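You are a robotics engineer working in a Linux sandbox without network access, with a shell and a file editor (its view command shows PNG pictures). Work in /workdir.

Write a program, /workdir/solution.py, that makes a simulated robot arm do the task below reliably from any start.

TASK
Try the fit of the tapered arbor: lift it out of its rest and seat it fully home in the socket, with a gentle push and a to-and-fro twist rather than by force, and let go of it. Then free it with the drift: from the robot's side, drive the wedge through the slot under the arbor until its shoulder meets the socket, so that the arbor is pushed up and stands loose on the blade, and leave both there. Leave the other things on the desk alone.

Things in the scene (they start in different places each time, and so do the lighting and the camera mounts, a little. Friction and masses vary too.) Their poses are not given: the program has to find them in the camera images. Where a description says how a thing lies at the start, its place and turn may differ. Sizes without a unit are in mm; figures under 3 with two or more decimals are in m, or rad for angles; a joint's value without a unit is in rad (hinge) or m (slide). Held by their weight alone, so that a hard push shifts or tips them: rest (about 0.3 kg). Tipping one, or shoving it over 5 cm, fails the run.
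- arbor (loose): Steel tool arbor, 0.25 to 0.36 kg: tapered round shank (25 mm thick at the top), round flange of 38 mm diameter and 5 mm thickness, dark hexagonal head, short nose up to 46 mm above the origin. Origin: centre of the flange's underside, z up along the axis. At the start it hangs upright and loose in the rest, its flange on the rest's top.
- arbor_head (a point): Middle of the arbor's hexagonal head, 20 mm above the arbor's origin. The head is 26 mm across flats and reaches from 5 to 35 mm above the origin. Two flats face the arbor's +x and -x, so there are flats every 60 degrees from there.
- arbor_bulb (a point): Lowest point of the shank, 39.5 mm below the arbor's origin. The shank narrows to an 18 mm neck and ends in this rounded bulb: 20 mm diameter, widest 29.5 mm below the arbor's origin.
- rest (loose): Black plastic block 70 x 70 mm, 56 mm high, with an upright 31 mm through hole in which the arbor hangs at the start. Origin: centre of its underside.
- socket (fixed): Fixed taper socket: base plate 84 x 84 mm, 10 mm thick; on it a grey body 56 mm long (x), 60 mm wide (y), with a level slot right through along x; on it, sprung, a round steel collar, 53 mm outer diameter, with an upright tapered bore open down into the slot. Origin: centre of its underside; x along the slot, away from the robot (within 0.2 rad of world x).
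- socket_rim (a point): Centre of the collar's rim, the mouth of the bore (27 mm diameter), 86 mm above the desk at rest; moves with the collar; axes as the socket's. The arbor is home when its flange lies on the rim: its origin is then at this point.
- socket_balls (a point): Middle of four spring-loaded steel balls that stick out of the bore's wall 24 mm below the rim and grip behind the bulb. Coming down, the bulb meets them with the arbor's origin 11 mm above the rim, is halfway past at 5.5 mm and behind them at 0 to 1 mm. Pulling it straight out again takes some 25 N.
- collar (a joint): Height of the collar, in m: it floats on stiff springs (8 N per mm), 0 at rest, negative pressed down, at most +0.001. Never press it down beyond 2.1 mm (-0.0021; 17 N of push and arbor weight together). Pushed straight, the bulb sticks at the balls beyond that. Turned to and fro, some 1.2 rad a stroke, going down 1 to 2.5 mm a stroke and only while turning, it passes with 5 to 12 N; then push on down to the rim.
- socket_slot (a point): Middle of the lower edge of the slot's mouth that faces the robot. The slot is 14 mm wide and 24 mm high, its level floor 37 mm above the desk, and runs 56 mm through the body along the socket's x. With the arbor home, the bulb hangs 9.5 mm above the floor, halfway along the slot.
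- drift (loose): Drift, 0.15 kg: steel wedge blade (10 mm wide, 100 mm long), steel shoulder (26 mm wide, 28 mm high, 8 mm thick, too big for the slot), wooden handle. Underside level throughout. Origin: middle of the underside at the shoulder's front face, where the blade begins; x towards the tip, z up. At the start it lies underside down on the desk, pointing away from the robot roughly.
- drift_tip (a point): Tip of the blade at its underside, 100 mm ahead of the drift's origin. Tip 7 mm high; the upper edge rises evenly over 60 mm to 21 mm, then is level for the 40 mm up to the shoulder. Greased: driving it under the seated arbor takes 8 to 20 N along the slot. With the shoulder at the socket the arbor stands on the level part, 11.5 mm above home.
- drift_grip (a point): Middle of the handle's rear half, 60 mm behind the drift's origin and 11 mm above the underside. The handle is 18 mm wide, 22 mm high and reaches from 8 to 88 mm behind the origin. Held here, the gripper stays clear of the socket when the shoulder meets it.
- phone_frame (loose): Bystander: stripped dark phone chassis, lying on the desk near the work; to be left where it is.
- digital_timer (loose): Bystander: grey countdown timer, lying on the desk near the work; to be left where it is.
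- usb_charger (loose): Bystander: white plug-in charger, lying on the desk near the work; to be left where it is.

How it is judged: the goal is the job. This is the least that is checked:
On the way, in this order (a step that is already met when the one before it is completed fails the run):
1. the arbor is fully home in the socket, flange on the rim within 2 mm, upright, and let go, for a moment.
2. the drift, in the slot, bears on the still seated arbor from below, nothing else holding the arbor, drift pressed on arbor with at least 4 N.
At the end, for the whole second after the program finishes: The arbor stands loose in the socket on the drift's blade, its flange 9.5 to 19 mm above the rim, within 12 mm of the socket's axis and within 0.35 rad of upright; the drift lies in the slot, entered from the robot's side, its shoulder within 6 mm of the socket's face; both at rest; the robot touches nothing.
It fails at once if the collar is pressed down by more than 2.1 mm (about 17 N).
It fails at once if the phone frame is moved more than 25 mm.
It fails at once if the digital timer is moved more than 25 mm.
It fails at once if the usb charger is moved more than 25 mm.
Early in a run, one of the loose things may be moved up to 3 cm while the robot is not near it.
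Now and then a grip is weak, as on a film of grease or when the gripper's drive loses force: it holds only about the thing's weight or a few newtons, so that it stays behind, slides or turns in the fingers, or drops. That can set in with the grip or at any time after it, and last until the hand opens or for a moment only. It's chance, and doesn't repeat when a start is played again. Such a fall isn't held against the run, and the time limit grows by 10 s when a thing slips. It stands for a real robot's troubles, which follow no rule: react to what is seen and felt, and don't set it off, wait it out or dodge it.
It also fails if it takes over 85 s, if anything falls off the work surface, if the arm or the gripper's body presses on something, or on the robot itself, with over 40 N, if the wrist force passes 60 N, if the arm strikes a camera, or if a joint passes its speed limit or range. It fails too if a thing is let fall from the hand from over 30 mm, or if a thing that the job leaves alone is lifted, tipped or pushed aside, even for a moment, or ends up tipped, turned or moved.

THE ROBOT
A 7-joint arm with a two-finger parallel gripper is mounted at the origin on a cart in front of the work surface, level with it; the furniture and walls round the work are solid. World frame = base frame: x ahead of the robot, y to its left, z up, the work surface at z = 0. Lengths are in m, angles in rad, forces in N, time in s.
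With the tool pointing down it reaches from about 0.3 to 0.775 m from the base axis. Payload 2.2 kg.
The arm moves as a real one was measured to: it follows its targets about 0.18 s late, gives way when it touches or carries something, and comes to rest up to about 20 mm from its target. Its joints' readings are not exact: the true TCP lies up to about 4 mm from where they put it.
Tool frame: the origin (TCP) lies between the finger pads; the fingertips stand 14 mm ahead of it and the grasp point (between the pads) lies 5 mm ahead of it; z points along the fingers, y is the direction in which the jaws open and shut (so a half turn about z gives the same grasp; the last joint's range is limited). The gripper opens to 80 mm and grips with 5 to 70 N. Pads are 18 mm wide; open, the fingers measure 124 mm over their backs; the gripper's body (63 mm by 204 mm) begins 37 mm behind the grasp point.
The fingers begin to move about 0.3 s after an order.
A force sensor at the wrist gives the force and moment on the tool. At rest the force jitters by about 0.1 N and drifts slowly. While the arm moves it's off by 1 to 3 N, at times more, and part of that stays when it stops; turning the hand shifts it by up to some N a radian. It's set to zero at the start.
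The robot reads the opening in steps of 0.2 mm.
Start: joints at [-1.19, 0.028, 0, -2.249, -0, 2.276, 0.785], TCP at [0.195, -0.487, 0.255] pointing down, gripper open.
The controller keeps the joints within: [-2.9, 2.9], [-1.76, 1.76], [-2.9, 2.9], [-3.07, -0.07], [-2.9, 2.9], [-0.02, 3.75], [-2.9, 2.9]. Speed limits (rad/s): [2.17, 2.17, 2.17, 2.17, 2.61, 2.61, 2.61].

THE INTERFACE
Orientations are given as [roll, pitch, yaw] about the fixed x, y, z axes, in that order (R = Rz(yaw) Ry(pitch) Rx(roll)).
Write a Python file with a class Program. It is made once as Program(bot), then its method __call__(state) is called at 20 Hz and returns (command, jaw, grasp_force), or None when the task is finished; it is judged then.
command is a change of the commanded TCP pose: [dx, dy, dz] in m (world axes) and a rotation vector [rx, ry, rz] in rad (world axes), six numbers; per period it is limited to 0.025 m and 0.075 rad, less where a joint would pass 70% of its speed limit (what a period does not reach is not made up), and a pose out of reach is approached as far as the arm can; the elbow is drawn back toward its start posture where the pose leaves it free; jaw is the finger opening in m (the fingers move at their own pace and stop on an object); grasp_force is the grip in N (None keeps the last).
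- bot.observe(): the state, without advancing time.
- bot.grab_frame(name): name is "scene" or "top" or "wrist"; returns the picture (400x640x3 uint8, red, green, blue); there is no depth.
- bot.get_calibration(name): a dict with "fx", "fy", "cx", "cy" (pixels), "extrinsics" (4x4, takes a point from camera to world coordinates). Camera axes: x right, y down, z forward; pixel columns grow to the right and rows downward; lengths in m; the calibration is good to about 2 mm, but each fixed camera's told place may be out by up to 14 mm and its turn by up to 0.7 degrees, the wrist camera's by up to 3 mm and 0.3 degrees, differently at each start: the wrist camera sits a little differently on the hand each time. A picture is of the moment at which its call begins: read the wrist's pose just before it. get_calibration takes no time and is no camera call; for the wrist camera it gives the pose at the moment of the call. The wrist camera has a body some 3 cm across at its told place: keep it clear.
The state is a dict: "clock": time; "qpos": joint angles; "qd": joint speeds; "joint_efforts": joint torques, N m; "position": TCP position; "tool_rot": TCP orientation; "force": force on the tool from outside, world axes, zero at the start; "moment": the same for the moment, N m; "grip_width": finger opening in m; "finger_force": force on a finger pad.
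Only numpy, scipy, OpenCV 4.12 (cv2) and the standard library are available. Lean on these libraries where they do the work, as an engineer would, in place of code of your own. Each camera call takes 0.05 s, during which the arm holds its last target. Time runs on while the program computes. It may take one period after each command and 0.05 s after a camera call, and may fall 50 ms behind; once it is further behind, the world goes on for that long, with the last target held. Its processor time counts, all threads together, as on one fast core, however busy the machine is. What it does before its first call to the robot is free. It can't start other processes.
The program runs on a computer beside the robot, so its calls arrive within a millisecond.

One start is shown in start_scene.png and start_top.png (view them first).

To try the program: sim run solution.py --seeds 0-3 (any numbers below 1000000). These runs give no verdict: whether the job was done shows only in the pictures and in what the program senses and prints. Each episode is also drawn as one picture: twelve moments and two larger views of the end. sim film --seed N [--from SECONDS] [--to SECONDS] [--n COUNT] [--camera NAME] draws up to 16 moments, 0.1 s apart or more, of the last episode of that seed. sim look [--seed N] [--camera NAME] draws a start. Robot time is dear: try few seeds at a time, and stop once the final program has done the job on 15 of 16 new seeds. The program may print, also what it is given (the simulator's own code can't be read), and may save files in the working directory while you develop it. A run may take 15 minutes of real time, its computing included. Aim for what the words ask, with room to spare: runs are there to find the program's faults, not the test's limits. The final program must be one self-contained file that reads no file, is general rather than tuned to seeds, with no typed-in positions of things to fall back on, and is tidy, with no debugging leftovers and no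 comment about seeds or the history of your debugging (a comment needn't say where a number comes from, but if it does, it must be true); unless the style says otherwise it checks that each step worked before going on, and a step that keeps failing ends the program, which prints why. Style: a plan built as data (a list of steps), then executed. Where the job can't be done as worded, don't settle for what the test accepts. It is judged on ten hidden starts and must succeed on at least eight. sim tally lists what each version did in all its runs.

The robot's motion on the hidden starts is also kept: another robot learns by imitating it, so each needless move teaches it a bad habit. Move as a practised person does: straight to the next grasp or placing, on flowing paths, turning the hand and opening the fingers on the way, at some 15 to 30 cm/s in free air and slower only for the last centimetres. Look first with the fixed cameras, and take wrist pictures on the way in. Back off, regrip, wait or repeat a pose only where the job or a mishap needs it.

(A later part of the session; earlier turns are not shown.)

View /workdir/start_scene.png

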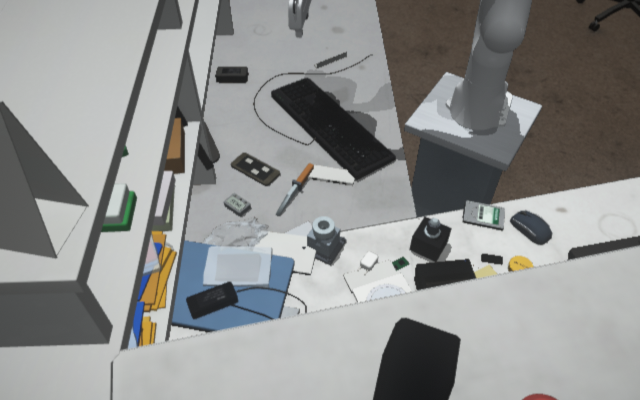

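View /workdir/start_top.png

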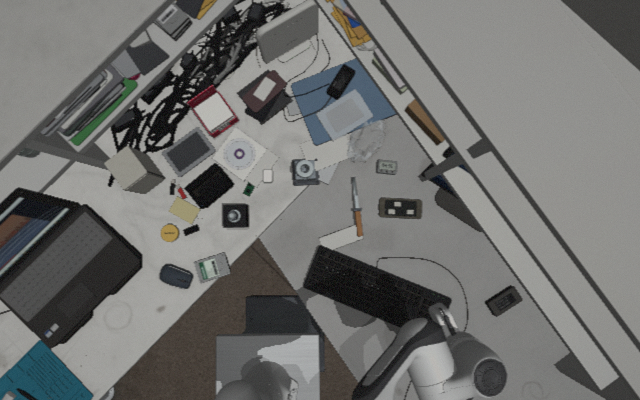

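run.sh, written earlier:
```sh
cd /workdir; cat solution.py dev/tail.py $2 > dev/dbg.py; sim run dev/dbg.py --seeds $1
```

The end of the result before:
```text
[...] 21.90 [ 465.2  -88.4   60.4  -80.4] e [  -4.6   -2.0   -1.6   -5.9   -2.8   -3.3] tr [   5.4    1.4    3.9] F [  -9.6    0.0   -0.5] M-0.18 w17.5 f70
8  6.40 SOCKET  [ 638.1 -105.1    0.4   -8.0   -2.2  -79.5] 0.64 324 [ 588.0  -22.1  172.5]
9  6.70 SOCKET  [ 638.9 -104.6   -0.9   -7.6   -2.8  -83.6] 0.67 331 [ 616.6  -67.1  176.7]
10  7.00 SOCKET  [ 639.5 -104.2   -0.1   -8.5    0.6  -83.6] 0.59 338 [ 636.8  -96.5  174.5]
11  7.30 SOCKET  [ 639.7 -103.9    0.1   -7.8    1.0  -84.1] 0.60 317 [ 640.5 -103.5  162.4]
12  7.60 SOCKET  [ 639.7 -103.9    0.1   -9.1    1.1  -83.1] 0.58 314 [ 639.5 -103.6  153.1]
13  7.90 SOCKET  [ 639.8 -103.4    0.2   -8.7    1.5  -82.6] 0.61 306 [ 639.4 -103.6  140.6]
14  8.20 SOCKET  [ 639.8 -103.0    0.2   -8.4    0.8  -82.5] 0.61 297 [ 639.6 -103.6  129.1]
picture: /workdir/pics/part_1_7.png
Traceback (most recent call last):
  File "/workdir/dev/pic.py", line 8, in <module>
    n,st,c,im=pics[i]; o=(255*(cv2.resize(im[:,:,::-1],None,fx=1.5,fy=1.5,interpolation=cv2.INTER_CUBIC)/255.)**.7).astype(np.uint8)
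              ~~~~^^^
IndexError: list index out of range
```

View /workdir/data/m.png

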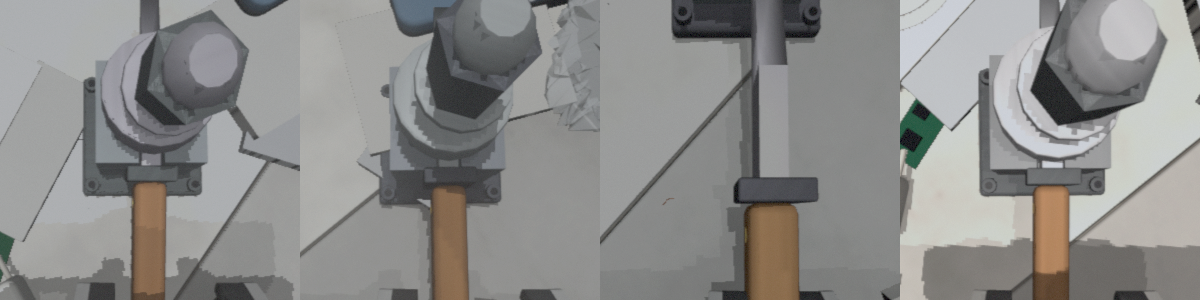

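```bash
cd /workdir && wc -l solution.py && sed -n 1,520p solution.py
```

```bash
cd /workdir && sed -n 521,1200p solution.py
```

```bash
cd /workdir && cat dev/run.sh dev/tail.py dev/show.py dev/pic.py dev/sumry.py dev/end.py; ls data | head -80; sim tally
```

```text
1005 solution.py
"""Seat a tapered arbor in its socket with a twisting push, then free it with the drift.

The top camera finds the things roughly. On the way in, the wrist camera fits edge models of them,
and of whatever the hand holds. The job itself is the list PLAN at the end of the file.
"""
import copy
import itertools
from collections import Counter, deque
from dataclasses import dataclass
from typing import Callable

import cv2
import numpy as np
from scipy.spatial import ConvexHull
from scipy.spatial.transform import Rotation

cv2.setNumThreads(1)
MM = 1e-3

# ---------------------------------------------------------------- geometry
# A pose is [x, y, z, roll, pitch, yaw]. The hand's frame has its origin at the grasp point,
# z up the fingers and x towards the wrist camera.


def pose(x=0.0, y=0.0, z=0.0, roll=0.0, pitch=0.0, yaw=0.0):
    return np.array([x, y, z, roll, pitch, yaw], float)


def matrix(p):
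    m = np.eye(4)
    m[:3, :3] = Rotation.from_euler("xyz", p[3:]).as_matrix()
    m[:3, 3] = p[:3]
    return m


def pose_of(m):
    return np.r_[m[:3, 3], Rotation.from_matrix(m[:3, :3]).as_euler("xyz")]


def compose(a, b):
    return pose_of(matrix(a) @ matrix(b))


def inverse(p):
    return pose_of(np.linalg.inv(matrix(p)))


def level(p):
    return p * (1, 1, 1, 0, 0, 1)


def transform(m, points):
    return points @ m[:3, :3].T + m[:3, 3]


def wrap(angle, period):
    return (angle + period / 2) % period - period / 2


def apart(a, b):
    """Level distance between two poses."""
    return np.linalg.norm(a[:2] - b[:2])


def box(xs, ys, zs, rounding=0.0):
    """Points whose hull is a box, with rounded edges if asked."""
    corners = np.array(list(itertools.product(xs, ys, zs)), float)
    if not rounding:
        return corners
    arc = np.linspace(0, np.pi / 2, 4)
    octant = np.array([(np.cos(a) * np.cos(b), np.sin(a) * np.cos(b), np.sin(b)) for a in arc for b in arc])
    outward = np.sign(corners - corners.mean(0))
    return (corners[:, None] + rounding * outward[:, None] * (octant - 1)).reshape(-1, 3)


def ring(radius, z, sides=24):
    a = np.linspace(0, 2 * np.pi, sides + 1)
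    return np.c_[radius * np.cos(a), radius * np.sin(a), np.full(sides + 1, z)]


def turned(*profile, sides=24):
    """Points whose hull is a solid of revolution with the given (radius, z) profile."""
    return np.vstack([ring(radius, z, sides) for radius, z in profile])


class Shape:
    """A union of convex solids, plus lines drawn on them; given in mm."""

    def __init__(self, solids, lines=()):
        self.planes, ends, normals = [], [], []
        for points in solids:
            hull = ConvexHull(points * MM)
            self.planes.append(np.unique(hull.equations.round(6), axis=0))
            for face, (corners, neighbours) in enumerate(zip(hull.simplices, hull.neighbors)):
                for k, other in enumerate(neighbours):
                    pair = hull.equations[[face, other], :3]
                    if other > face and pair[0] @ pair[1] < 0.9999:
                        ends.append(hull.points[np.delete(corners, k)])
                        normals.append(pair)
        for line in lines:
            for edge in zip(line[:-1], line[1:]):
                ends.append(np.array(edge) * MM)
                normals.append([(0, 0, 1), (0, 0, -1)])
        self.ends, self.normals = np.array(ends), np.array(normals)
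        self.crease = (self.normals[:, 0] * self.normals[:, 1]).sum(1) < 0.7

    def hides(self, eye, points):
        """Which of the points lie behind or inside the shape, seen from the eye."""
        hidden = np.zeros(len(points), bool)
        for planes in self.planes:
            outside = planes[:, :3] @ eye + planes[:, 3] + 0.25 * MM
            rate = (points - eye) @ planes[:, :3].T
            cross = -outside / np.where(rate == 0, 1e-12, rate)
            enter = np.where(rate < 0, cross, 0).max(1)
            leave = np.where(rate >= 0, cross, 1).min(1)
            hidden |= enter < np.minimum(leave, 1)
        return hidden

    def edge_points(self, eye, count):
        """Points along the creases and contours that face the eye, with their directions."""
        front = np.einsum("ekj,ej->ek", self.normals, eye - self.ends[:, 0]) > 0
        ends = self.ends[(front[:, 0] != front[:, 1]) | (front[:, 0] & self.crease)]
        span, ray = ends[:, 1] - ends[:, 0], ends.mean(1) - eye
        length = np.linalg.norm(np.cross(span, ray), axis=1) / (ray * ray).sum(1) + 1e-9
        total = np.cumsum(length)
        at = (np.arange(count) + 0.5) / count * total[-1]
        edge = np.searchsorted(total, at)
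        points = ends[edge, 1] - span[edge] * ((total[edge] - at) / length[edge])[:, None]
        return points, span[edge] / np.linalg.norm(span[edge], axis=1, keepdims=True)


REST_TOP, RIM, BALLS_MET, SHANK = 56 * MM, 86 * MM, 11 * MM, 39.5 * MM
SLOT_FLOOR, SLOT_MOUTH, BLADE = 37 * MM, -28 * MM, 100 * MM
HEAD_WIDTH, HANDLE_WIDTH = 26 * MM, 18 * MM
SCREWS = [(x, y, 0) for x in (-35, 35) for y in (-35, 35)]

REST = Shape([box((-35, 35), (-35, 35), (0, 56)), turned((19, 56), (19, 61))])
# The arbor is modelled with two flats facing +y and -y, as the jaws do.
ARBOR = Shape([turned((18.8, 0), (18.8, 5)), turned((15.05, 5), (15.05, 35), sides=6), turned((10.1, 35), (6, 46))])
SOCKET = Shape([box((-42, 42), (-42, 42), (0, 10), 3.5), box((-28, 28), (-30, 30), (10, 37)),
                box((-28, 28), (7, 30), (37, 57.3)), box((-28, 28), (-30, -7), (37, 57.3)),
                turned((26.1, 59), (26.1, 86))],
               [ring(13.85, 86)] + [ring(radius, 14, 12) + at for at in SCREWS for radius in (2.5, 4.7)])
DRIFT = Shape([box((-8, 0), (-13, 13), (0, 28)), box((-88, -8), (-9, 9), (0, 22), 3),
               np.vstack([box((0, 40), (-5, 5), (0, 21)), box((100,), (-5, 5), (0, 7))])])
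FINGER = Shape([np.vstack([box((-9, 9), (0, 12), (-5, 12)), box((-11, 11), (8, 28), (22, 45))])])


def pad_borders(width):
    """The borders of the dark finger pads that the wrist camera sees, in the hand's frame."""
    borders = [[(8.5, 1.5, -3.6), (8.5, 8.2, -3.6), (8.5, 8.3, 10.9)],
               [(8.5, 7, 10.9), (-8.5, 7, 10.9), (-8.5, 1.5, 10.9)]]
    return Shape([], [(np.array(line) + (0, width / MM / 2, 0)) * (1, side, 1)
                      for line in borders for side in (-1, 1)])


# ---------------------------------------------------------------- vision

CELL = 3 * MM
REACH = (0.3, 0.775)
ON_DESK = pose(0.01, 0.01, yaw=0.1)
STANDING = pose(0.01, 0.01, 0.004, 0.006, 0.006, 0.1)


@dataclass
class Fit:
    pose: np.ndarray
    support: float  # share of the shape's visible edges that the picture confirms
    points: int


def best(fits):
    return max(fits, key=lambda fit: fit.support, default=Fit(pose(), 0.0, 0))


class View:
    """One picture with its calibration."""

    def __init__(self, image, calibration):
        self.image = cv2.GaussianBlur(image.astype(np.float32), (0, 0), 0.6)
        self.focal = np.array([calibration["fx"], calibration["fy"]])
        self.centre = np.array([calibration["cx"], calibration["cy"]])
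        self.camera = np.array(calibration["extrinsics"], float)
        self.occluders = []  # (shape, 4x4 placing) pairs
        self.hand = None  # for a wrist picture, the hand's pose when it was taken
        self.slopes = {}

    def from_hand(self):
        """The same picture, with poses given in the hand's frame."""
        other, back = copy.copy(self), np.linalg.inv(matrix(self.hand))
        other.camera = back @ self.camera
        other.occluders = [(shape, back @ placing) for shape, placing in self.occluders]
        return other

    def hide_behind(self, shape, at):
        """Leave out of later fits what this shape covers."""
        self.occluders.append((shape, matrix(at)))

    def project(self, points):
        local = (points - self.camera[:3, 3]) @ self.camera[:3, :3]
        return local[..., :2] / np.maximum(local[..., 2:], 1e-3) * self.focal + self.centre

    def plan_view(self, z):
        """The space before the robot as seen straight from above at height z, and the place of each cell."""
        axes = np.arange(0.2, 0.88, CELL), np.arange(-0.6, 0.6, CELL), [z]
        grid = np.stack(np.meshgrid(*axes, indexing="ij"), -1)[:, :, 0]
        return cv2.remap(self.image, self.project(grid).astype(np.float32), None, cv2.INTER_LINEAR), grid

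    def edges(self, shape, at, count):
        """The shape's visible edge points (own frame) and their normals in the picture."""
        placing, eye = matrix(at), self.camera[:3, 3]
        points, along = shape.edge_points(transform(np.linalg.inv(placing), eye), count)
        world = transform(placing, points)
        pixels = self.project(world)
        tangent = self.project(transform(placing, points + along * MM)) - pixels
        normals = tangent[:, ::-1] * (1, -1) / (np.linalg.norm(tangent, axis=1, keepdims=True) + 1e-9)
        shown = np.all((pixels > 6) & (pixels < np.array(self.image.shape[1::-1]) - 10), axis=1)
        for other, where in [(shape, placing)] + self.occluders:
            back = np.linalg.inv(where)
            shown[shown] = ~other.hides(transform(back, eye), transform(back, world[shown]))
        return points[shown], normals[shown]

    def slope(self, blur):
        """The blurred picture's gradient, evened out so that faint edges count as well."""
        if blur not in self.slopes:
            grey = cv2.GaussianBlur(cv2.log(self.image[..., 1] / 2 + self.image[..., 2] / 2 + 25), (0, 0), blur)
            dx, dy = cv2.Sobel(grey, cv2.CV_32F, 1, 0), cv2.Sobel(grey, cv2.CV_32F, 0, 1)
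            size = cv2.magnitude(dx, dy) + 0.4 / blur
            self.slopes[blur] = cv2.merge([dx / size, dy / size])
        return self.slopes[blur]

    def search(self, shape, guess, reach, step, yaws=(0.0,), count=160):
        """The best match on a level grid of places and turns round the guess."""
        blur = 0.4 * step * self.focal[0] / np.linalg.norm(guess[:3] - self.camera[:3, 3])
        slope = self.slope(round(float(np.clip(blur, 0.6, 4)), 1))
        line = np.arange(-reach, reach + step / 2, step)
        shifts = np.array(list(itertools.product(line, line, [0.0])))
        highest, found = -np.inf, guess
        for yaw in yaws:
            at = guess + pose(yaw=yaw)
            points, normals = self.edges(shape, at, count)
            if len(points) < 12:
                continue
            pixels = self.project(transform(matrix(at), points) + shifts[:, None]).astype(np.float32)
            seen = cv2.remap(slope, pixels, None, cv2.INTER_LINEAR)
            across = np.abs(seen[..., 0] * normals[:, 0] + seen[..., 1] * normals[:, 1])
            lengthwise = np.abs(seen[..., 0] * normals[:, 1] - seen[..., 1] * normals[:, 0])
            score = (across - 0.6 * lengthwise).mean(1)
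            if score.max() > highest:
                highest, found = score.max(), at + pose(*shifts[score.argmax()])
        return found

    def nearest_edges(self, pixels, normals, reach):
        """How far along its normal each pixel's edge lies in the picture, and how clear (0..1) it is."""
        offsets = np.arange(-reach - 1, reach + 1.01, 0.5)
        lines = pixels[:, None] + offsets[:, None] * normals[:, None]
        sideways = normals[:, None, ::-1] * (1.2, -1.2)
        profile = sum(cv2.remap(self.image, (lines + k * sideways).astype(np.float32), None, cv2.INTER_LINEAR)
                      for k in (-1, 0, 1)) / 3
        slope = np.linalg.norm(profile[:, 2:] - profile[:, :-2], axis=2) / np.sqrt(3)
        before, mid, after, offsets = slope[:, :-2], slope[:, 1:-1], slope[:, 2:], offsets[2:-2]
        clear = np.where((mid >= before) & (mid > after), mid ** 2 / (mid ** 2 + 16), 0)
        pick = np.arange(len(pixels)), (clear * mid ** 0.3 / (1 + (offsets / reach) ** 2)).argmax(1)
        curve = np.minimum(before[pick] - 2 * mid[pick] + after[pick], -1e-6)
        between = np.clip(0.5 * (before[pick] - after[pick]) / curve, -0.5, 0.5)
        return offsets[pick[1]] + 0.5 * between, clear[pick]

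    def fit(self, shape, guess, sigma, reaches=(5, 3, 2, 2), count=500):
        """Draw the shape's edges onto the picture's; sigma says how free each part of the pose is."""
        points, normals = self.edges(shape, guess, count)
        if len(points) < 20:
            return Fit(guess, 0.0, len(points))
        basis = np.diag(sigma)[:, np.flatnonzero(sigma)]
        unit, change = np.eye(basis.shape[1]), np.zeros(basis.shape[1])

        def pixels_at(c):
            return self.project(transform(matrix(guess + basis @ c), points))

        for reach in reaches:
            pixels = pixels_at(change)
            shift, clear = self.nearest_edges(pixels, normals, reach)
            rates = np.array([((pixels_at(change + 0.01 * e) - pixels) * normals).sum(1) / 0.01 for e in unit]).T
            goal, scale = shift + rates @ change, reach / 4
            for _ in range(8):
                weighted = rates.T * clear / (scale ** 2 + (goal - rates @ change) ** 2) / 9
                change = np.linalg.solve(weighted @ rates + unit, weighted @ goal)
        on_edge = np.abs(goal - rates @ change) < 0.8
        return Fit(guess + basis @ change, float((clear * on_edge).mean()), len(points))

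    def locate(self, shape, guess, reach, step, yaws=(0.0,), sigma=STANDING, count=500):
        """Search round the guess, then fit."""
        guess = self.search(shape, guess, reach, step, yaws, count // 3)
        guess = self.fit(shape, guess, level(sigma), (5, 3), count).pose
        return self.fit(shape, guess, sigma, (3, 2, 2), count)


def in_reach(points):
    distance = np.linalg.norm(points[..., :2], axis=-1)
    return (distance > REACH[0]) & (distance < REACH[1])


def find_bullseye(view, shape, z, bands, yaws):
    """Find a shape that shows concentric (inner mm, outer mm, +1 light or -1 dark) bands at height z."""
    picture, grid = view.plan_view(z)
    grey = np.log(picture.mean(2) + 25)
    radius = np.hypot(*np.mgrid[-22:23, -22:23]) * CELL / MM
    masks = [((radius >= inner) & (radius <= outer)).astype(np.float32) for inner, outer, _ in bands]
    means = [cv2.filter2D(grey, -1, mask / mask.sum()) for mask in masks]
    score = np.min([bands[k][2] * (means[k] - means[k + 1]) for k in range(len(bands) - 1)], axis=0)
    peaks = (score == cv2.dilate(score, np.ones((11, 11), np.uint8))) & in_reach(grid)
    guesses = [view.search(shape, pose(x, y), 6 * MM, CELL, yaws)
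               for x, y, _ in grid[peaks][np.argsort(-score[peaks])[:5]]]
    return best(view.fit(shape, guess, ON_DESK, (2, 1.5), 240) for guess in guesses)


def find_socket(view):
    return find_bullseye(view, SOCKET, RIM, [(0, 11, -1), (16, 24, 1), (30, 38, -1)], (-0.15, 0, 0.15))


def find_rest(view):
    return find_bullseye(view, REST, REST_TOP, [(0, 17, 1), (24, 33, -1), (54, 62, 1)], np.arange(-3, 3) * np.pi / 12)


def find_drift(view):
    """Find the drift from the handle-sized patches of wood colour."""
    picture, grid = view.plan_view(0.018)
    red, green, blue = cv2.split(picture)
    wood = (red > 1.22 * green + 4) & (green > 1.08 * blue) & (red > 1.5 * blue + 4) & in_reach(grid)
    _, labels, stats, _ = cv2.connectedComponentsWithStats(wood.astype(np.uint8))
    fits = []
    for label in np.flatnonzero(stats[1:, cv2.CC_STAT_AREA] > 60) + 1:
        cells = grid[labels == label][:, :2]
        spread, axes = np.linalg.eigh(np.cov(cells.T))
        width, length = np.sqrt(12 * np.abs(spread))
        if 0.055 < length < 0.11 and width < 0.035:
            for ahead in (axes[:, 1], -axes[:, 1]):
                guess = pose(*(cells.mean(0) + 0.048 * ahead), yaw=np.arctan2(ahead[1], ahead[0]))
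                guess = view.search(DRIFT, guess, 8 * MM, 2 * MM, (-0.04, 0, 0.04))
                fits.append(view.fit(DRIFT, guess, ON_DESK, (3, 2), 300))
    return best(fits)


# ---------------------------------------------------------------- motion

PERIOD = 0.05
FAST, BRISK, EASY, SLOW = 0.27, 0.21, 0.12, 0.06
TCP_TO_HAND = matrix(pose(z=0.005, roll=np.pi))
# Each joint's frame in the one before it, at joint angle zero.
LINKS = [matrix(link) for link in (
    pose(z=0.333), pose(roll=-np.pi / 2), pose(y=-0.316, roll=np.pi / 2), pose(x=0.0825, roll=np.pi / 2),
    pose(x=-0.0825, y=0.384, roll=-np.pi / 2), pose(roll=np.pi / 2), pose(x=0.088, roll=np.pi / 2))]
JOINT_STEP = 0.62 * PERIOD * np.array([2.17, 2.17, 2.17, 2.17, 2.61, 2.61, 2.61])
JOINT_FRICTION = np.array([0, 0.72, 0, 0.58, 0, 0, 0])
STIFFNESS = 550.0
SMOOTHING = np.convolve(np.ones(6), np.ones(4)) / 24
ARM_LAG = np.array([0, 0, 0, 0, 0.35, 0.65])
INERTIA = 0.006  # s^2: lead per unit of acceleration
GAIN = np.array([0.15, 0, 0.15, 0.2, 0.2, 0.1])
TRIM_RATE = np.array([2.3, 1.7, 2.3, 2, 2, 2.3])
TRIM_LIMIT = np.array([0.06, 0.05, 0.04, 0.2, 0.2, 0.2])


def hand_of(state):
    return pose_of(matrix(np.r_[state["position"], state["tool_rot"]]) @ TCP_TO_HAND)


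def jacobian(angles, point):
    frame, columns = np.eye(4), []
    for link, angle in zip(LINKS, angles):
        frame = frame @ link @ matrix(pose(yaw=angle))
        columns.append(np.r_[np.cross(frame[:3, 2], point - frame[:3, 3]), frame[:3, 2]])
    return np.array(columns).T


def motion(start, end):
    """The shift and the rotation vector from one 4x4 pose to another."""
    return np.r_[end[:3, 3] - start[:3, 3], Rotation.from_matrix(end[:3, :3] @ start[:3, :3].T).as_rotvec()]


class Arm:
    """Makes the hand follow `aim` on a smoothed path, making up for the arm's friction and softness."""

    def __init__(self, state):
        self.sense(state)
        self.aim = self.hand.copy()
        self.aims = np.tile(self.hand, (len(SMOOTHING) + 2, 1))
        self.path = np.tile(self.hand, (len(ARM_LAG), 1))
        self.commanded = matrix(self.hand) @ np.linalg.inv(TCP_TO_HAND)
        self.trim = np.zeros(6)
        self.sliding = np.zeros(7)  # the way each joint was last sent, -1..1
        self.focus = np.zeros(3)  # the point in the hand's frame whose place matters
        self.brace = np.zeros(3)  # the force on the hand to make up for
        self.give = np.zeros(3)  # how far off the path the hand may be, in answer to contact
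        self.pressing = False  # while set, the hand's height is left to press()
        self.mark_free()
        self.jaw, self.grip = 0.08, 70.0

    def sense(self, state):
        self.clock = state["clock"]
        self.hand = hand_of(state)
        self.force = np.array(state["force"])
        self.width, self.squeeze = state["grip_width"], state["finger_force"]
        self.to_joints = np.linalg.pinv(jacobian(state["qpos"], state["position"]))

    def mark_free(self):
        """Note the force and the trim just before contact."""
        self.free_force, self.free_trim = self.force, self.trim.copy()

    def load(self):
        return self.force - self.free_force

    def head_for(self, goal, speed, turn_rate=0.9):
        """Move the aim one period towards the goal; True once it is there."""
        way = goal - self.aim
        periods = max(np.linalg.norm(way[:3]) / speed, np.linalg.norm(way[3:]) / turn_rate) / PERIOD
        self.aim = self.aim + way / max(periods, 1)
        return periods <= 1

    def miss(self, goal):
        """The change of pose from the hand to the goal, its shift taken at the focus."""
        return np.r_[transform(matrix(goal), self.focus) - transform(matrix(self.hand), self.focus),
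                     goal[3:] - self.hand[3:]]

    def press(self, more):
        """Work towards pressing down by so many newtons more."""
        self.pressing = True
        self.trim[2] -= 2.4 * MM * PERIOD * more

    def ease_off(self):
        """Stay in this place and take the push off."""
        self.aim[:3] = self.aims[:, :3] = self.path[:, :3] = self.hand[:3]
        self.trim[:3] = self.free_trim[:3]
        self.sliding, self.brace, self.focus = np.zeros(7), np.zeros(3), np.zeros(3)

    def command(self, periods):
        """The next command, so many periods after the last one."""
        self.aims = np.vstack([self.aim, self.aims[:-1]])
        point, last, last_but_one = (np.roll(np.r_[SMOOTHING, 0, 0], k) @ self.aims for k in range(3))
        self.path = np.vstack([point] + [last] * (periods - 1) + [self.path])[:len(ARM_LAG)]
        error = self.miss(ARM_LAG @ self.path)
        error[:3] += self.give
        error[2] *= not self.pressing
        pace = (self.path[3] - self.path[5]) / (2 * PERIOD)
        calm = 1 / (1 + np.r_[[pace[:3] @ pace[:3] / 0.12 ** 2] * 3, (pace[3:] / 0.3) ** 2])
        correction = calm * TRIM_RATE * PERIOD * min(periods, 2) * error
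        self.trim = np.clip(self.trim + correction, -TRIM_LIMIT, TRIM_LIMIT)
        if not self.pressing:
            turns = self.to_joints @ motion(matrix(last), matrix(point + correction))
            self.sliding += (np.sign(turns) - self.sliding) * (1 - np.exp(-np.abs(turns) / 0.004))
        self.give, self.pressing = np.zeros(3), False
        friction = (self.to_joints.T @ (JOINT_FRICTION * self.sliding))[:3]
        lead = (friction - self.brace) / STIFFNESS + INERTIA * (point - 2 * last + last_but_one)[:3] / PERIOD ** 2
        target = point + GAIN * error + self.trim + pose(*lead)
        step = motion(self.commanded, matrix(target) @ np.linalg.inv(TCP_TO_HAND))
        # What the controller would cut off is lost, so stay inside its limits and catch up later.
        step /= max(1, np.linalg.norm(step[:3]) / 0.02, np.linalg.norm(step[3:]) / 0.074,
                    np.max(np.abs(self.to_joints @ step) / JOINT_STEP))
        self.commanded[:3, 3] += step[:3]
        self.commanded[:3, :3] = Rotation.from_rotvec(step[3:]).as_matrix() @ self.commanded[:3, :3]
        return step, self.jaw, self.grip


# ---------------------------------------------------------------- the job

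ARBOR_WEIGHT, DRIFT_WEIGHT = 3.0, 1.5
ARBOR_GRASP = pose(z=0.020)
# Leaning back keeps the wrist camera clear of the arbor when the drift is driven home.
DRIFT_GRASP = pose(x=-0.050, z=0.016, pitch=-0.40)
ARBOR_IN_HAND = pose(0.002, 0.0005, 0.004, yaw=0.03)
DRIFT_IN_HAND = pose(0.004, 0.001, 0.002, pitch=0.04, yaw=0.01)
TWIST, TWIST_RATE, DESCENT_PER_STROKE = 0.74, 1.38, 2.3 * MM
WEDGED = 0.030  # from this far in, the arbor holds the drift in the slot


class Setback(Exception):
    """A step's check failed."""


@dataclass(frozen=True)
class Step:
    name: str
    act: Callable  # a generator that yields once per period and raises Setback if its check fails
    recover: Callable = None  # what to do after a setback
    resume: str = None  # the step to go on from after that; by default the same one
    skip_if: Callable = None
    tries: int = 4


class Program:
    def __init__(self, bot):
        self.bot = bot
        self.arm = Arm(bot.observe())
        self.mount = np.eye(4)  # correction to the wrist camera's told pose
        self.socket = self.rest = self.arbor = self.drift = None  # poses as last seen
        self.socket_from_top = None
        self.held = self.grasped = None  # pose in the hand of what it holds: now, and when taken
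        self.slot_misses = 0
        self.watcher = None
        self.seen = False  # whether the watcher has found what it looks for
        self.last_picture = -np.inf
        self.steps = self.execute(PLAN)

    def __call__(self, state):
        periods = max(round((state["clock"] - self.arm.clock) / PERIOD), 1)
        self.arm.sense(state)
        if next(self.steps, "finished") == "finished":
            return None
        return self.arm.command(periods)

    def execute(self, plan):
        names, setbacks, at = [step.name for step in plan], Counter(), 0
        while at < len(plan):
            step = plan[at]
            try:
                if not (step.skip_if and step.skip_if(self)):
                    yield from self.perform(step.act)
                    print(f"{self.arm.clock:5.1f} s  done: {step.name}")
                at += 1
            except Setback as why:
                setbacks[step.name] += 1
```

```text
                print(f"{self.arm.clock:5.1f} s  setback in '{step.name}': {why}")
                if setbacks[step.name] >= step.tries:
                    print(f"Giving up: '{step.name}' failed {step.tries} times.")
                    return
                try:
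                    if step.recover:
                        yield from self.perform(step.recover)
                except Setback as why:
                    print(f"Giving up while recovering: {why}.")
                    return
                at = names.index(step.resume or step.name)

    def perform(self, act):
        """Run an action, and with it the camera watcher that it may start."""
        self.watcher = None
        for _ in act(self):
            if self.watcher:
                next(self.watcher)
            yield

    # ---- seeing

    def top_view(self):
        return View(self.bot.grab_frame("top"), self.bot.get_calibration("top"))

    def wrist_view(self):
        state, calibration = self.bot.observe(), self.bot.get_calibration("wrist")
        view = View(self.bot.grab_frame("wrist"), calibration)
        view.hand = hand_of(state)
        view.camera = view.camera @ self.mount
        for side, yaw in ((1, 0), (-1, np.pi)):
            view.hide_behind(FINGER, compose(view.hand, pose(y=side * state["grip_width"] / 2, yaw=yaw)))
        self.last_picture = state["clock"]
        return view

    def in_sight(self, point, margin):
        c = self.bot.get_calibration("wrist")
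        x, y, z = transform(np.linalg.inv(c["extrinsics"]), point[:3])
        return z > 0 and abs(x) * c["fx"] / z < c["cx"] - margin and abs(y) * c["fy"] / z < c["cy"] - margin

    def next_view(self, wanted=lambda: True, every=0.3):
        """Wait until a wrist picture is due and wanted, then take it."""
        yield
        while self.arm.clock < self.last_picture + every - PERIOD / 2 or not wanted():
            yield
        return self.wrist_view()

    def watch(self, watcher):
        self.watcher, self.seen = watcher, False

    def calibrate_mount(self):
        """Find how the wrist camera really sits on the hand, from where the finger pads appear."""
        view = self.wrist_view().from_hand()
        view.occluders = []
        pads, sigma = pad_borders(self.arm.width), pose(0.003, 0.003, 0.003, yaw=0.003)
        fit = best(view.fit(pads, view.search(pads, pose(z=z), 5 * MM, MM), sigma, count=160)
                   for z in (-2 * MM, 0, 2 * MM))
        if fit.support > 0.6:
            self.mount = self.mount @ np.linalg.inv(matrix(fit.pose) @ view.camera) @ view.camera

    def see_held(self, view, shape, sigma, slips, enough):
        """Update the held thing's pose in the hand, trying the given slips if it is not where it was."""
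        near = view.from_hand()
        fit = near.fit(shape, self.held, sigma, (8, 4, 2, 2))
        if fit.support < enough:
            fit = best([fit] + [near.fit(shape, slip(self.held), sigma, (10, 5, 3, 2), 300) for slip in slips])
        if fit.support > 0.7 * enough:
            self.held = fit.pose
        view.hide_behind(shape, compose(view.hand, self.held))
        return fit.support > 0.7 * enough

    def see_held_arbor(self, view):
        slips = [lambda held, z=z: held + pose(z=z * MM) for z in (-16, -11, -6, 5)]
        self.see_held(view, ARBOR, ARBOR_IN_HAND, slips, 0.3)

    def see_held_drift(self, view):
        slips = [lambda held, slip=slip: compose(slip, held) for slip in (pose(pitch=0.15), pose(pitch=0.3))]
        slips += [lambda held, x=x: compose(held, pose(x=x * MM)) for x in (-7, -14)]
        found = self.see_held(view, DRIFT, DRIFT_IN_HAND, slips, 0.58)
        if not found:
            raise Setback("the drift is not where the fingers took it")
        if self.drift_slipped():
            raise Setback("the drift slid or turned in the fingers")

    def see_arbor(self, view, guess, reach):
        """Look for the arbor standing near the guess; its yaw is that of the flats nearest the guess's."""
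        fit = view.locate(ARBOR, guess, reach, 1.5 * MM, np.arange(-4, 4) * np.pi / 24)
        fit.pose = level(fit.pose)
        fit.pose[5] = guess[5] + wrap(fit.pose[5] - guess[5], np.pi / 3)
        return fit

    def see_drift_in_slot(self, view):
        """Look for the drift left in the slot, where it may have slid back or tipped on the floor's edge."""
        self.hide_socket(view)
        mouth = compose(self.socket, pose(SLOT_MOUTH, 0, SLOT_FLOOR))
        outside = BLADE - self.entered(self.drift)
        guesses = [compose(compose(mouth, pose(pitch=pitch)), pose(x=-outside - back * MM))
                   for pitch in (0, -0.09) for back in (0, 5, 10)]
        sigma = pose(0.004, 0.002, 0.0015, pitch=0.05, yaw=0.03)
        return best(view.fit(DRIFT, guess, sigma, (8, 4, 2, 2), 400) for guess in guesses)

    def see_drift_from_top(self):
        fit = find_drift(self.top_view())
        if fit.support > 0.52:
            self.drift = fit.pose + pose(*(self.socket - self.socket_from_top)[:2])
        return fit.support > 0.52

    def watch_arbor(self):
        while True:
            view = yield from self.next_view(
                lambda: apart(self.arm.hand, self.arbor) < 0.26 and self.in_sight(self.arbor, 50))
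            if not self.seen and apart(self.arm.hand, self.arbor) > 0.02 and not self.arbor_in_socket():
                fit = view.locate(REST, self.rest, 0.06, 4 * MM, (-0.3, 0, 0.3), count=360)
                if fit.support < 0.45:
                    continue
                self.rest = level(fit.pose)
                self.arbor[:3] = self.rest[:3] + (0, 0, REST_TOP)
                yield
            fit = self.see_arbor(view, self.arbor, 4.5 * MM)
            if fit.support > 0.33:
                self.arbor, self.seen = fit.pose, True

    def watch_rim(self):
        while True:
            view = yield from self.next_view(lambda: self.in_sight(self.socket + pose(z=0.06), 60))
            self.see_held_arbor(view)
            if self.seen:
                fit = view.locate(SOCKET, self.socket, 4 * MM, 2 * MM)
            else:
                yield
                fit = view.locate(SOCKET, self.socket, 0.042, 3 * MM, (-0.05, 0.05))
            if fit.support > (0.28 if self.seen else 0.36):
                self.socket, self.seen = level(compose(fit.pose, pose(z=RIM))) - pose(z=RIM), True

    def watch_drift(self):
        while True:
            view = yield from self.next_view(
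                lambda: apart(self.arm.hand, self.drift) < 0.16 and self.in_sight(self.drift, 70))
            if self.drift_in_slot():
                fit = self.see_drift_in_slot(view)
                if fit.support > 0.45:
                    self.drift, self.seen = fit.pose, True
                continue
            fit = view.locate(DRIFT, self.drift, (10 if self.seen else 20) * MM, 2 * MM, (-0.04, 0, 0.04))
            if fit.support < 0.5 and not self.seen:
                yield
                fit = best([fit, view.fit(DRIFT, find_drift(view).pose, STANDING)])
            if fit.support > 0.45:
                self.drift, self.seen = level(fit.pose), True

    def watch_slot(self):
        while True:
            view = yield from self.next_view()
            self.see_held_drift(view)
            self.arm.focus = transform(matrix(self.held), np.array([BLADE, 0, 0]))
            if self.in_sight(compose(self.socket, pose(x=-0.035, z=0.014)), 14):
                sigma = pose(0.002, 0.002, 0.001, yaw=0.004) if self.seen else pose(0.005, 0.005, 0.003, yaw=0.01)
                fit = view.locate(SOCKET, self.socket, (3 if self.seen else 9) * MM, 1.5 * MM, sigma=sigma, count=900)
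                if fit.support > 0.3 and fit.points > 80:
                    self.socket, self.seen = level(fit.pose), True

    def hide_socket(self, view):
        view.hide_behind(SOCKET, self.socket)
        view.hide_behind(ARBOR, self.socket + pose(z=RIM + BALLS_MET / 2))

    # ---- where things are

    def holding(self):
        return self.held is not None

    def held_pose(self):
        return compose(self.arm.hand, self.held)

    def arbor_in_socket(self):
        return apart(self.arbor, self.socket) < 0.012

    def drift_in_slot(self):
        return self.drift[2] > SLOT_FLOOR / 2

    def drift_slipped(self):
        moved = compose(inverse(self.grasped), self.held)
        return abs(moved[0]) > 6 * MM or abs(moved[4]) > 0.09

    def gap(self):
        """Height of the held arbor's flange above the rim."""
        return self.held_pose()[2] - self.socket[2] - RIM

    def hand_for_arbor(self, gap, yaw):
        """The hand's pose that puts the held arbor on the socket's axis."""
        return compose(pose(*self.socket[:2], self.socket[2] + RIM + gap, yaw=yaw), pose(*-self.held[:3]))

    def entered(self, drift):
        """How far the tip of a drift at this pose is past the slot's mouth."""
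        return compose(inverse(self.socket), compose(drift, pose(x=BLADE)))[0] - SLOT_MOUTH

    def hand_for_drift(self, entered, aside=0.0, above=0.0):
        """The hand's pose that puts the held drift in line with the slot; after a miss it tries either side."""
        aside += (0, 0, 2.5 * MM, -2.5 * MM)[self.slot_misses % 4]
        drift = compose(self.socket, pose(SLOT_MOUTH + entered - BLADE, aside, SLOT_FLOOR + above))
        return compose(drift, inverse(self.held))

    # ---- moving

    def travel(self, *legs):
        """Pass through (goal, speed) legs without stopping; goals are functions, as pictures refine them."""
        for goal, speed in legs:
            there = False
            while not there:
                self.check_clear()
                there = self.arm.head_for(goal(), speed)
                yield

    def arrive(self, goal, within):
        """Wait until the hand is within (along, across, up or down) mm of the goal, and turned as it is."""
        end = self.arm.clock + 2
        while self.arm.clock < end:
            miss = self.arm.miss(goal())
            shift = miss[:3] @ matrix(pose(yaw=goal()[5]))[:3, :3]
            if np.all(np.abs(shift) < np.array(within) * MM) and np.linalg.norm(miss[3:]) < 0.05:
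                return
            yield from self.travel((goal, SLOW))

    def check_clear(self):
        if self.holding() and self.arm.width < 13 * MM:
            raise Setback("it slipped out of the fingers")
        if np.linalg.norm(self.arm.force) > 22:
            raise Setback("the hand bumped into something")

    def wait_to_see(self, thing):
        end = self.arm.clock + 2
        while not self.seen:
            if self.arm.clock > end:
                raise Setback(f"the wrist camera does not find the {thing}")
            yield

    def pause(self, seconds):
        end = self.arm.clock + seconds
        while self.arm.clock < end:
            yield

    def close_on(self, thing, width):
        """Close the fingers on the thing at that pose, and note how it lies in the hand."""
        arm = self.arm
        arm.jaw, end = 0.0, arm.clock + 1.3
        while abs(arm.width - width) > 1.5 * MM or arm.squeeze < 0.7 * arm.grip:
            if arm.clock > end:
                raise Setback(f"the fingers closed to {arm.width / MM:.1f} mm with {arm.squeeze:.0f} N")
            yield
        self.held = self.grasped = compose(inverse(arm.hand), thing) * (1, 0, 1, 0, 1, 0)
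        arm.mark_free()

    def let_go(self, width):
        arm = self.arm
        self.held, arm.focus, arm.brace = None, np.zeros(3), np.zeros(3)
        clear, end = min(arm.width + 8 * MM, width - MM), arm.clock + 1.2
        arm.jaw = width
        while arm.clock < end and arm.width < clear:
            yield

    # ---- the steps

    def survey(self):
        yield
        top = self.top_view()
        self.calibrate_mount()
        fits = {"socket": find_socket(top), "rest": find_rest(top), "drift": find_drift(top)}
        for name, fit in fits.items():
            if fit.support < 0.42:
                raise Setback(f"the top camera does not find the {name}")
        self.socket, self.rest, self.drift = (fit.pose for fit in fits.values())
        self.socket_from_top = self.socket.copy()
        self.arbor = pose(*self.rest[:2], REST_TOP, yaw=-0.15)

    def grasp_arbor(self):
        arm = self.arm

        def grasp(above=0.0):
            return compose(self.arbor, ARBOR_GRASP) + pose(z=above)

        arm.jaw = 0.05
        self.watch(self.watch_arbor())
        if apart(arm.aim, self.arbor) > 0.012:
            yield from self.travel((lambda: grasp(0.065), FAST))
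        yield from self.wait_to_see("arbor")
        if arm.aim[2] > grasp(0.015)[2]:
            yield from self.travel((lambda: grasp(0.015), EASY))
        yield from self.travel((grasp, SLOW))
        yield from self.arrive(grasp, (3, 3, 7))
        self.watcher = None
        yield from self.close_on(self.arbor, HEAD_WIDTH)

    def carry_arbor(self):
        arm, start = self.arm, self.arm.aim.copy()
        yaw = np.copysign(0.6, start[5])

        def over_socket(gap):
            return lambda: self.hand_for_arbor(gap, yaw)

        arm.brace = np.array([0, 0, -ARBOR_WEIGHT])
        yield from self.travel((lambda: start + pose(z=0.015), EASY), (lambda: start + pose(z=0.075), BRISK))
        self.watch(self.watch_rim())
        yield from self.travel((over_socket(SHANK + 0.032), BRISK))
        yield from self.wait_to_see("socket")
        yield from self.travel((over_socket(SHANK + 0.005), SLOW))
        yield from self.arrive(over_socket(SHANK + 0.005), (3, 3, 20))
        arm.mark_free()
        end = arm.clock + 3
        while self.gap() > BALLS_MET + 9 * MM:
            self.check_clear()
            if arm.load()[2] > 6 or arm.clock > end:
                raise Setback("the bulb does not go into the bore")
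            arm.head_for(self.hand_for_arbor(BALLS_MET + MM, yaw), 0.045)
            yield
        self.arbor = level(self.held_pose())

    def twist_home(self):
        """Turn to and fro under a light push that follows a slow descent, then push on down to the rim."""
        arm = self.arm
        yaw, height = arm.aim[5], min(self.gap(), BALLS_MET + MM)
        end_of_stroke = np.copysign(TWIST, -yaw)
        due, most, stroke_gap, stalls = height, 10.5, np.inf, 0
        pushes = deque([0.0], 2)

        def push_with(wanted, may_descend):
            pushes.append(arm.load()[2])
            arm.give = MM * arm.load() * (1, 1, 0)
            more = wanted - max(pushes)
            arm.press(3 * more if more < -1 else more if may_descend else min(more, 0))

        def watch_grip():
            while True:
                self.see_held_arbor((yield from self.next_view(lambda: abs(arm.hand[5]) > 0.55, 0.8)))
                if abs(self.held[2] + ARBOR_GRASP[2]) > 6 * MM or self.held[2] - lowest > 3 * MM:
                    raise Setback("the arbor slid in the fingers")

        lowest, centre = self.held[2], self.hand_for_arbor(height, 0)[2]
        if self.arbor_regripped:
            arm.brace = np.array([0, 0, -ARBOR_WEIGHT])
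        self.watch(watch_grip())
        while self.gap() > 0.8 * MM:
            if abs(arm.width - HEAD_WIDTH) > 2 * MM:
                raise Setback("the arbor turned in the fingers")
            due -= DESCENT_PER_STROKE * TWIST_RATE * PERIOD / (2 * TWIST)
            due = min(np.clip(due, self.gap() - 3 * MM, self.gap() + 1.5 * MM), BALLS_MET)
            yaw += np.clip(end_of_stroke - yaw, -TWIST_RATE * PERIOD, TWIST_RATE * PERIOD)
            arm.aim = self.hand_for_arbor(0, yaw)
            arm.aim[2] = centre
            wanted = 7 + 1.6 * (min(self.gap(), BALLS_MET) - due) / MM
            push_with(min(wanted, most), abs(arm.hand[5]) < 0.55 or self.gap() > BALLS_MET)
            if abs(yaw - end_of_stroke) < 1e-6:
                end_of_stroke = -end_of_stroke
                if stroke_gap - self.gap() < 0.4 * MM:
                    if self.gap() < 3 * MM:
                        break
                    most, stalls = min(most + 1, 12.5), stalls + 1
                    if stalls > 4:
                        raise Setback(f"the arbor sticks {self.gap() / MM:.1f} mm above the rim")
                stroke_gap = self.gap()
            yield
        self.watcher, end = None, arm.clock + 2
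        while (min(pushes) < 6 or abs(arm.hand[5] - yaw) > 0.15) and arm.clock < end:
            push_with(8, True)
            yield

    def release_arbor(self):
        arm = self.arm
        place = level(self.held_pose())
        arm.ease_off()
        arm.jaw = 0.044
        yield
        self.see_drift_from_top()
        yield from self.let_go(0.044)
        view = self.wrist_view()
        self.arbor = pose(*place[:3], yaw=view.hand[5])
        arbor = view.fit(ARBOR, self.arbor, pose(0.001, 0.001, 0.005, yaw=0.05), (8, 4, 2, 2))
        view.hide_behind(ARBOR, arbor.pose)
        socket = view.fit(SOCKET, self.socket, pose(0.001, 0.001, 0.002, yaw=0.01))
        gap = arbor.pose[2] - socket.pose[2] - RIM
        if gap > 3 * MM:
            raise Setback(f"the flange stands {gap / MM:.1f} mm above the rim")

    def grasp_drift(self):
        arm, start = self.arm, self.arm.aim.copy()

        def grasp(above=0.0):
            return compose(self.drift, DRIFT_GRASP) + pose(z=above)

        def past_arbor():
            between = start + 0.35 * (grasp() - start)
            return pose(*between[:2], self.arbor[2] + 0.08, *between[3:])

        arm.jaw = 0.04
        if apart(arm.hand, self.arbor) < 0.02:
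            yield from self.travel((lambda: start + pose(z=0.055), BRISK), (past_arbor, BRISK))
        self.watch(self.watch_drift())
        if apart(arm.aim, grasp()) > 0.035 or abs(arm.aim[5] - grasp()[5]) > 0.15:
            yield from self.travel((lambda: grasp(0.06), BRISK))
        yield from self.wait_to_see("drift")
        if arm.aim[2] > grasp(0.02)[2]:
            yield from self.travel((lambda: grasp(0.02), EASY))
        yield from self.travel((grasp, 0.05))
        yield from self.arrive(grasp, (5, 3, 5))
        self.watcher = None
        yield from self.close_on(self.drift, HANDLE_WIDTH)

    def carry_drift(self):
        arm, start = self.arm, self.arm.aim.copy()
        tip = compose(inverse(self.socket), compose(self.held_pose(), pose(x=BLADE)))

        def mouth():
            return self.hand_for_drift(-0.007, above=0.005)

        arm.brace = np.array([0, 0, -DRIFT_WEIGHT])
        if tip[2] < SLOT_FLOOR / 2:
            yield from self.travel((lambda: start + pose(z=0.035), EASY))
        self.watch(self.watch_slot())
        if tip[0] > SLOT_MOUTH - 0.02 and abs(tip[1]) > 0.06:
            yield from self.travel((lambda: self.hand_for_drift(-0.022, np.copysign(0.06, tip[1]), 0.04), BRISK))
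        yield from self.travel((lambda: self.hand_for_drift(-0.016, 0, 0.042), 0.16), (mouth, 0.07))
        yield from self.arrive(mouth, (6, 1.2, 4))
        arm.mark_free()

    def drive_drift(self):
        arm = self.arm
        along = matrix(self.socket)[:3, 0]
        due, end = self.entered(compose(arm.aim, self.held)), arm.clock + 10
        braced = 0.0

        def watch_grip():
            while True:
                view = yield from self.next_view(every=0.35)
                self.hide_socket(view)
                self.see_held_drift(view)

        self.watch(watch_grip())
        while True:
            push, entered = -arm.load() @ along, self.entered(self.held_pose())
            if entered > BLADE - 4 * MM and push > 8:
                return
            if arm.width < 13 * MM:
                raise Setback("it slipped out of the fingers")
            if entered < 0.008 and push > 6:
                self.slot_misses += 1
                raise Setback("the tip missed the slot")
            if push > 38 or arm.clock > end:
                raise Setback(f"the drift sticks {entered / MM:.0f} mm into the slot")
            due += PERIOD * np.interp(due, (0.008, 0.02, 0.04, 0.05), (0.035, 0.05, 0.05, 0.04))
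            due = min(np.clip(due, entered + 0.014 * (entered > WEDGED), entered + 0.026), BLADE + 8 * MM)
            arm.aim = self.hand_for_drift(due, above=np.interp(due, (0.012, 0.028), (0.005, 0)))
            if entered > 0.008:
                braced += 0.5 * (0.7 * max(push, 0) - braced)
                arm.focus, arm.brace = np.zeros(3), -braced * along
                arm.give = 0.8 * MM * (arm.load() + push * along)
            if entered > 0.015:
                # A blade held off the slot's floor would lift the arbor too far and let it topple.
                arm.press(0.7 * (3 - arm.load()[2]))
            yield

    def release_drift(self):
        arm = self.arm
        self.drift = level(self.held_pose())
        arm.ease_off()
        yield from self.let_go(0.04)
        away = compose(arm.aim, pose(z=0.06))
        yield from self.travel((lambda: away, BRISK))
        yield from self.arrive(lambda: away, (12, 12, 12))
        fit = self.see_drift_in_slot(self.wrist_view())
        if fit.support > 0.5 and self.entered(level(fit.pose)) < BLADE - 5 * MM:
            self.drift = fit.pose
            raise Setback("the shoulder stands off the socket")

    arbor_regripped = False


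PLAN = [
    Step("look over the desk", Program.survey),
    Step("grasp the arbor", Program.grasp_arbor, tries=1),
    Step("carry the arbor into the bore", Program.carry_arbor, tries=1),
    Step("twist the arbor home", Program.twist_home, tries=1),
    Step("let go of the arbor", Program.release_arbor, tries=1),
    Step("grasp the drift", Program.grasp_drift, tries=1),
    Step("bring the drift's tip to the slot", Program.carry_drift, tries=1),
    Step("drive the drift through", Program.drive_drift, tries=1),
    Step("let go of the drift", Program.release_drift, tries=1),
]
```

```text
cd /workdir; cat solution.py dev/tail.py $2 > dev/dbg.py; sim run dev/dbg.py --seeds $1


import pickle as _pk, time as _tm, traceback as _tb
np.set_printoptions(precision=1, suppress=True, linewidth=200)
_Base = Program
class _Bot:
    def __init__(s, bot): s.bot = bot; s.pics = []
    def observe(s): return s.bot.observe()
    def get_calibration(s, n): return s.bot.get_calibration(n)
    def grab_frame(s, n):
        st = s.bot.observe(); c = s.bot.get_calibration(n); im = s.bot.grab_frame(n)
        s.pics.append((n, st, c, im)); return im
_fit = View.fit
_fits = []
def _logged(s, shape, guess, sigma, *a, **k):
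    f = _fit(s, shape, guess, sigma, *a, **k)
    name = next((n for n, v in globals().items() if v is shape), 'pads')
    _fits.append((len(_P.bot.pics) - 1, name, f.pose, f.support, f.points, s.camera.copy(), np.array(sigma)))
    return f
View.fit = _logged
class Program(_Base):
    def __init__(s, bot):
        global _P
        _P = s; s.log = []; _fits.clear()
        super().__init__(_Bot(bot))
        s.f = open('/workdir/data/run_%d.pkl' % int(_tm.time() * 1e6), 'wb'); s.np = s.nf = 0; print(s.f.name)
    def __call__(s, st):
        try: c = super().__call__(st)
        except Exception: print(_tb.format_exc()); c = None
        a = s.arm
        l = dict(st, hand=a.hand.copy(), aim=a.aim.copy(), exp=ARM_LAG @ np.array(a.path), tipe=a.miss(ARM_LAG @ np.array(a.path)), trim=a.trim.copy(), jaw=a.jaw, cmd=pose_of(a.commanded @ TCP_TO_HAND))
        _pk.dump((l, s.bot.pics[s.np:], _fits[s.nf:], s.mount), s.f); s.f.flush(); s.np = len(s.bot.pics); s.nf = len(_fits)
        return c
import sys,pickle,glob; sys.path.insert(0,'/workdir/dev')
import numpy as np
np.set_printoptions(precision=1,suppress=True,linewidth=220,formatter={'float':lambda x:'%6.1f'%x})
def load(k=-1):
    f=open(sorted(glob.glob('/workdir/data/run_*'))[k] if abs(k)<1000 else '/workdir/data/run_%d.pkl'%k,'rb'); L,P,F=[],[],[]
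    while True:
        try: l,p,ft,m=pickle.load(f)
        except Exception: return L,P,F,m
        L.append(l);P+=p;F+=ft
if __name__=='__main__':
    log,pics,fits,mount=load(int(sys.argv[1])); t0,t1,n=float(sys.argv[2]),float(sys.argv[3]),int(sys.argv[4])
    if n:
      for l in [l for l in log if t0<=l['clock']<=t1][::n]:
        print('%5.2f'%l['clock'],l['hand'][[0,1,2,5]]*1e3,'e',-l['tipe']*1e3,'tr',l['trim'][:3]*1e3,'F',l['force'],'M%5.2f'%l['moment'][2],'w%.1f f%.0f'%(l['grip_width']*1e3,l['finger_force']))
    else:
      for j,(i,name,p,sup,pts,cam,sg) in enumerate(fits):
        if t0<=pics[i][1]['clock']<=t1 and sup==max(f[3] for f in fits[max(0,j-12):j+12] if f[:2]==(i,name)): print(i,'%5.2f'%pics[i][1]['clock'],'%-7s'%name,p*1e3,'%.2f'%sup,pts,pics[i][1]['position']*1e3)
import sys; sys.path.insert(0,'/workdir/dev')
from show import *; import vis,cv2
from draw import sheet
import importlib.util
src=open('/workdir/dev/vis.py').read()
log,pics,fits,mount=load(int(sys.argv[1])); ims=[]
for i in map(int,sys.argv[2:]):
    n,st,c,im=pics[i]; o=(255*(cv2.resize(im[:,:,::-1],None,fx=1.5,fy=1.5,interpolation=cv2.INTER_CUBIC)/255.)**.7).astype(np.uint8)
    for j,(k,name,p,sup,pts,cam,sg) in enumerate(fits):
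        if k==i and name!='pads' and sup==max(f[3] for f in fits if f[:2]==(k,name)):
            v=vis.View(im,dict(c,extrinsics=cam))
            for q in (v.project(vis.transform(vis.matrix(p),v.edges(getattr(vis,name),p,600)[0]))+.5)*1.5-.5: o[int(round(q[1])),int(round(q[0]))]=(0,255,0)
    cv2.putText(o,'%d %.2f'%(i,st['clock']),(5,20),0,.6,(0,0,255),2); ims.append(o)
sheet(ims,2,'/workdir/data/m.png')
import sys; sys.path.insert(0,'/workdir/dev')
from show import *
for k in range(-int(sys.argv[1]),0):
    log,pics,fits,m=load(k); t=np.array([l['clock'] for l in log]); f=np.array([l['finger_force'] for l in log]); w=np.array([l['grip_width'] for l in log]); jaw=np.array([l['jaw'] for l in log])
    on=False; ev=[]
    for i in range(1,len(t)):
        if jaw[i]>0: on=False
        elif not on and f[i]>8: on=True; t0=t[i]
        weak=on and f[i]<60 and t[i]>t0+.06
        if weak:
            if ev and ev[-1][3]==i-1: ev[-1][1]=t[i]; ev[-1][3]=i
            else: ev.append([t[i],t[i],f[i],i,t0])
    Q=np.array([l['qpos'] for l in log])
    print(k,'T %.1f'%t[-1],'q4min %.2f q6max %.2f'%(Q[:,3].min(),Q[:,5].max()),'weak:',['%.2f-%.2f f%.0f (grip %.2f)'%(e[0],e[1],e[2],e[4]) for e in ev])
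import sys; sys.path.insert(0,'/workdir/dev')
from show import *; from vis import *; import draw
def endstate(k):
    log,pics,fits,m=load(k); i=len(pics)-1
    so=[f for f in fits if f[1]=='SOCKET' and f[3]>.3][-1][2]
    v=View(pics[i][3],pics[i][2]); v.camera=v.camera@m
    ar=so+pose(z=RIM+.0115); v.hide_behind(ARBOR,ar); v.hide_behind(DRIFT,compose(so,pose(-.028,0,.037)))
    s=v.locate(SOCKET,level(so),.009,.0015); v.occluders=[]; v.hide_behind(SOCKET,s.pose); v.hide_behind(ARBOR,ar)
    d=best(v.fit(DRIFT,compose(s.pose,pose(-.028+x,0,.037,pitch=p)),pose(.003,.002,.001,.01,.05,.03),(6,4,2,2)) for x in (0,-.003,-.006) for p in (0,-.05,-.1,-.13))
    v.occluders=[]
    rng=np.random.default_rng(0); c=[]
    for _ in range(260):
        r,p=rng.uniform(-.25,.25,2); g=compose(s.pose,compose(pose(*rng.uniform(-.002,.002,2),RIM-.018+rng.uniform(0,.004),roll=r,pitch=p),pose(z=.0295,yaw=rng.uniform(0,1.05))))
        c.append(v.fit(ARBOR,g,pose(.002,.002,.002,.06,.06,.15),(14,9,5,3),120))
    c.sort(key=lambda f:-f.support)
    a=best(v.fit(ARBOR,v.fit(ARBOR,f.pose,pose(.002,.002,.003,.1,.1,.1),(6,3,2)).pose,pose(.002,.002,.003,.1,.1,.1),(3,2,2)) for f in c[:12])
    rel=compose(inverse(s.pose),a.pose); bulb=compose(rel,pose(z=-.0295))[:3]*1e3; dr=compose(inverse(s.pose),d.pose)
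    print('   bulb centre',bulb,'clear of blade top by %.1f'%(compose(inverse(dr),pose(*bulb/1e3))[2]*1e3-31),end=' ')
    print(k,'socket %.2f'%s.support,'| drift',(compose(inverse(s.pose),d.pose)-pose(-.028,0,.037))*1e3,'%.2f'%d.support,'| arbor',(compose(inverse(s.pose),a.pose)-pose(z=RIM))[:5]*1e3,'%.2f'%a.support)
    return pics[i][3][:300,200:500,::-1]
if __name__=='__main__':
    ims=[endstate(k) for k in range(-int(sys.argv[1]),0)]; draw.sheet([(255*(i/255.)**.7).astype(np.uint8) for i in ims],4,'/workdir/data/m.png')
m.png
m2.png
p1.pkl
run_1799215191756.pkl
run_1799215711436.pkl
run_1799216074198.pkl
run_1799216074200.pkl
run_1799216074204.pkl
run_1799216074249.pkl
run_1799216242769.pkl
run_1799216490712.pkl
run_1799216490742.pkl
run_1799216490789.pkl
start_1799214192575.pkl
start_1799214192600.pkl
t
w
version 1, dev/probe0.py: 2 runs, on seeds 0-1; peak wrist force 0 N, highest fall 0 mm, largest shift of a thing to be left alone 0 mm
version 2, dev/probe1.py: 1 runs, on seeds 1; peak wrist force 1 N, highest fall 0 mm, largest shift of a thing to be left alone 0 mm
version 3, dev/dbg.py: 1 runs, on seeds 1; peak wrist force 60 N, highest fall 0 mm, largest shift of a thing to be left alone 0 mm
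version 4, dev/dbg.py: 1 runs, on seeds 1; peak wrist force 14 N, highest fall 0 mm, largest shift of a thing to be left alone 0 mm
version 5, dev/dbg.py: 1 runs, on seeds 1; peak wrist force 17 N, highest fall 0 mm, largest shift of a thing to be left alone 0 mm
version 6, dev/dbg.py: 4 runs, on seeds 2-5; peak wrist force 17 N, highest fall 0 mm, largest shift of a thing to be left alone 1 mm
version 7, dev/dbg.py: 1 runs, on seeds 4; peak wrist force 16 N, highest fall 0 mm, largest shift of a thing to be left alone 0 mm
version 8, dev/dbg.py: 4 runs, on seeds 6-9; peak wrist force 18 N, highest fall 0 mm, largest shift of a thing to be left alone 0 mm
The program as it stands hasn't run.
```

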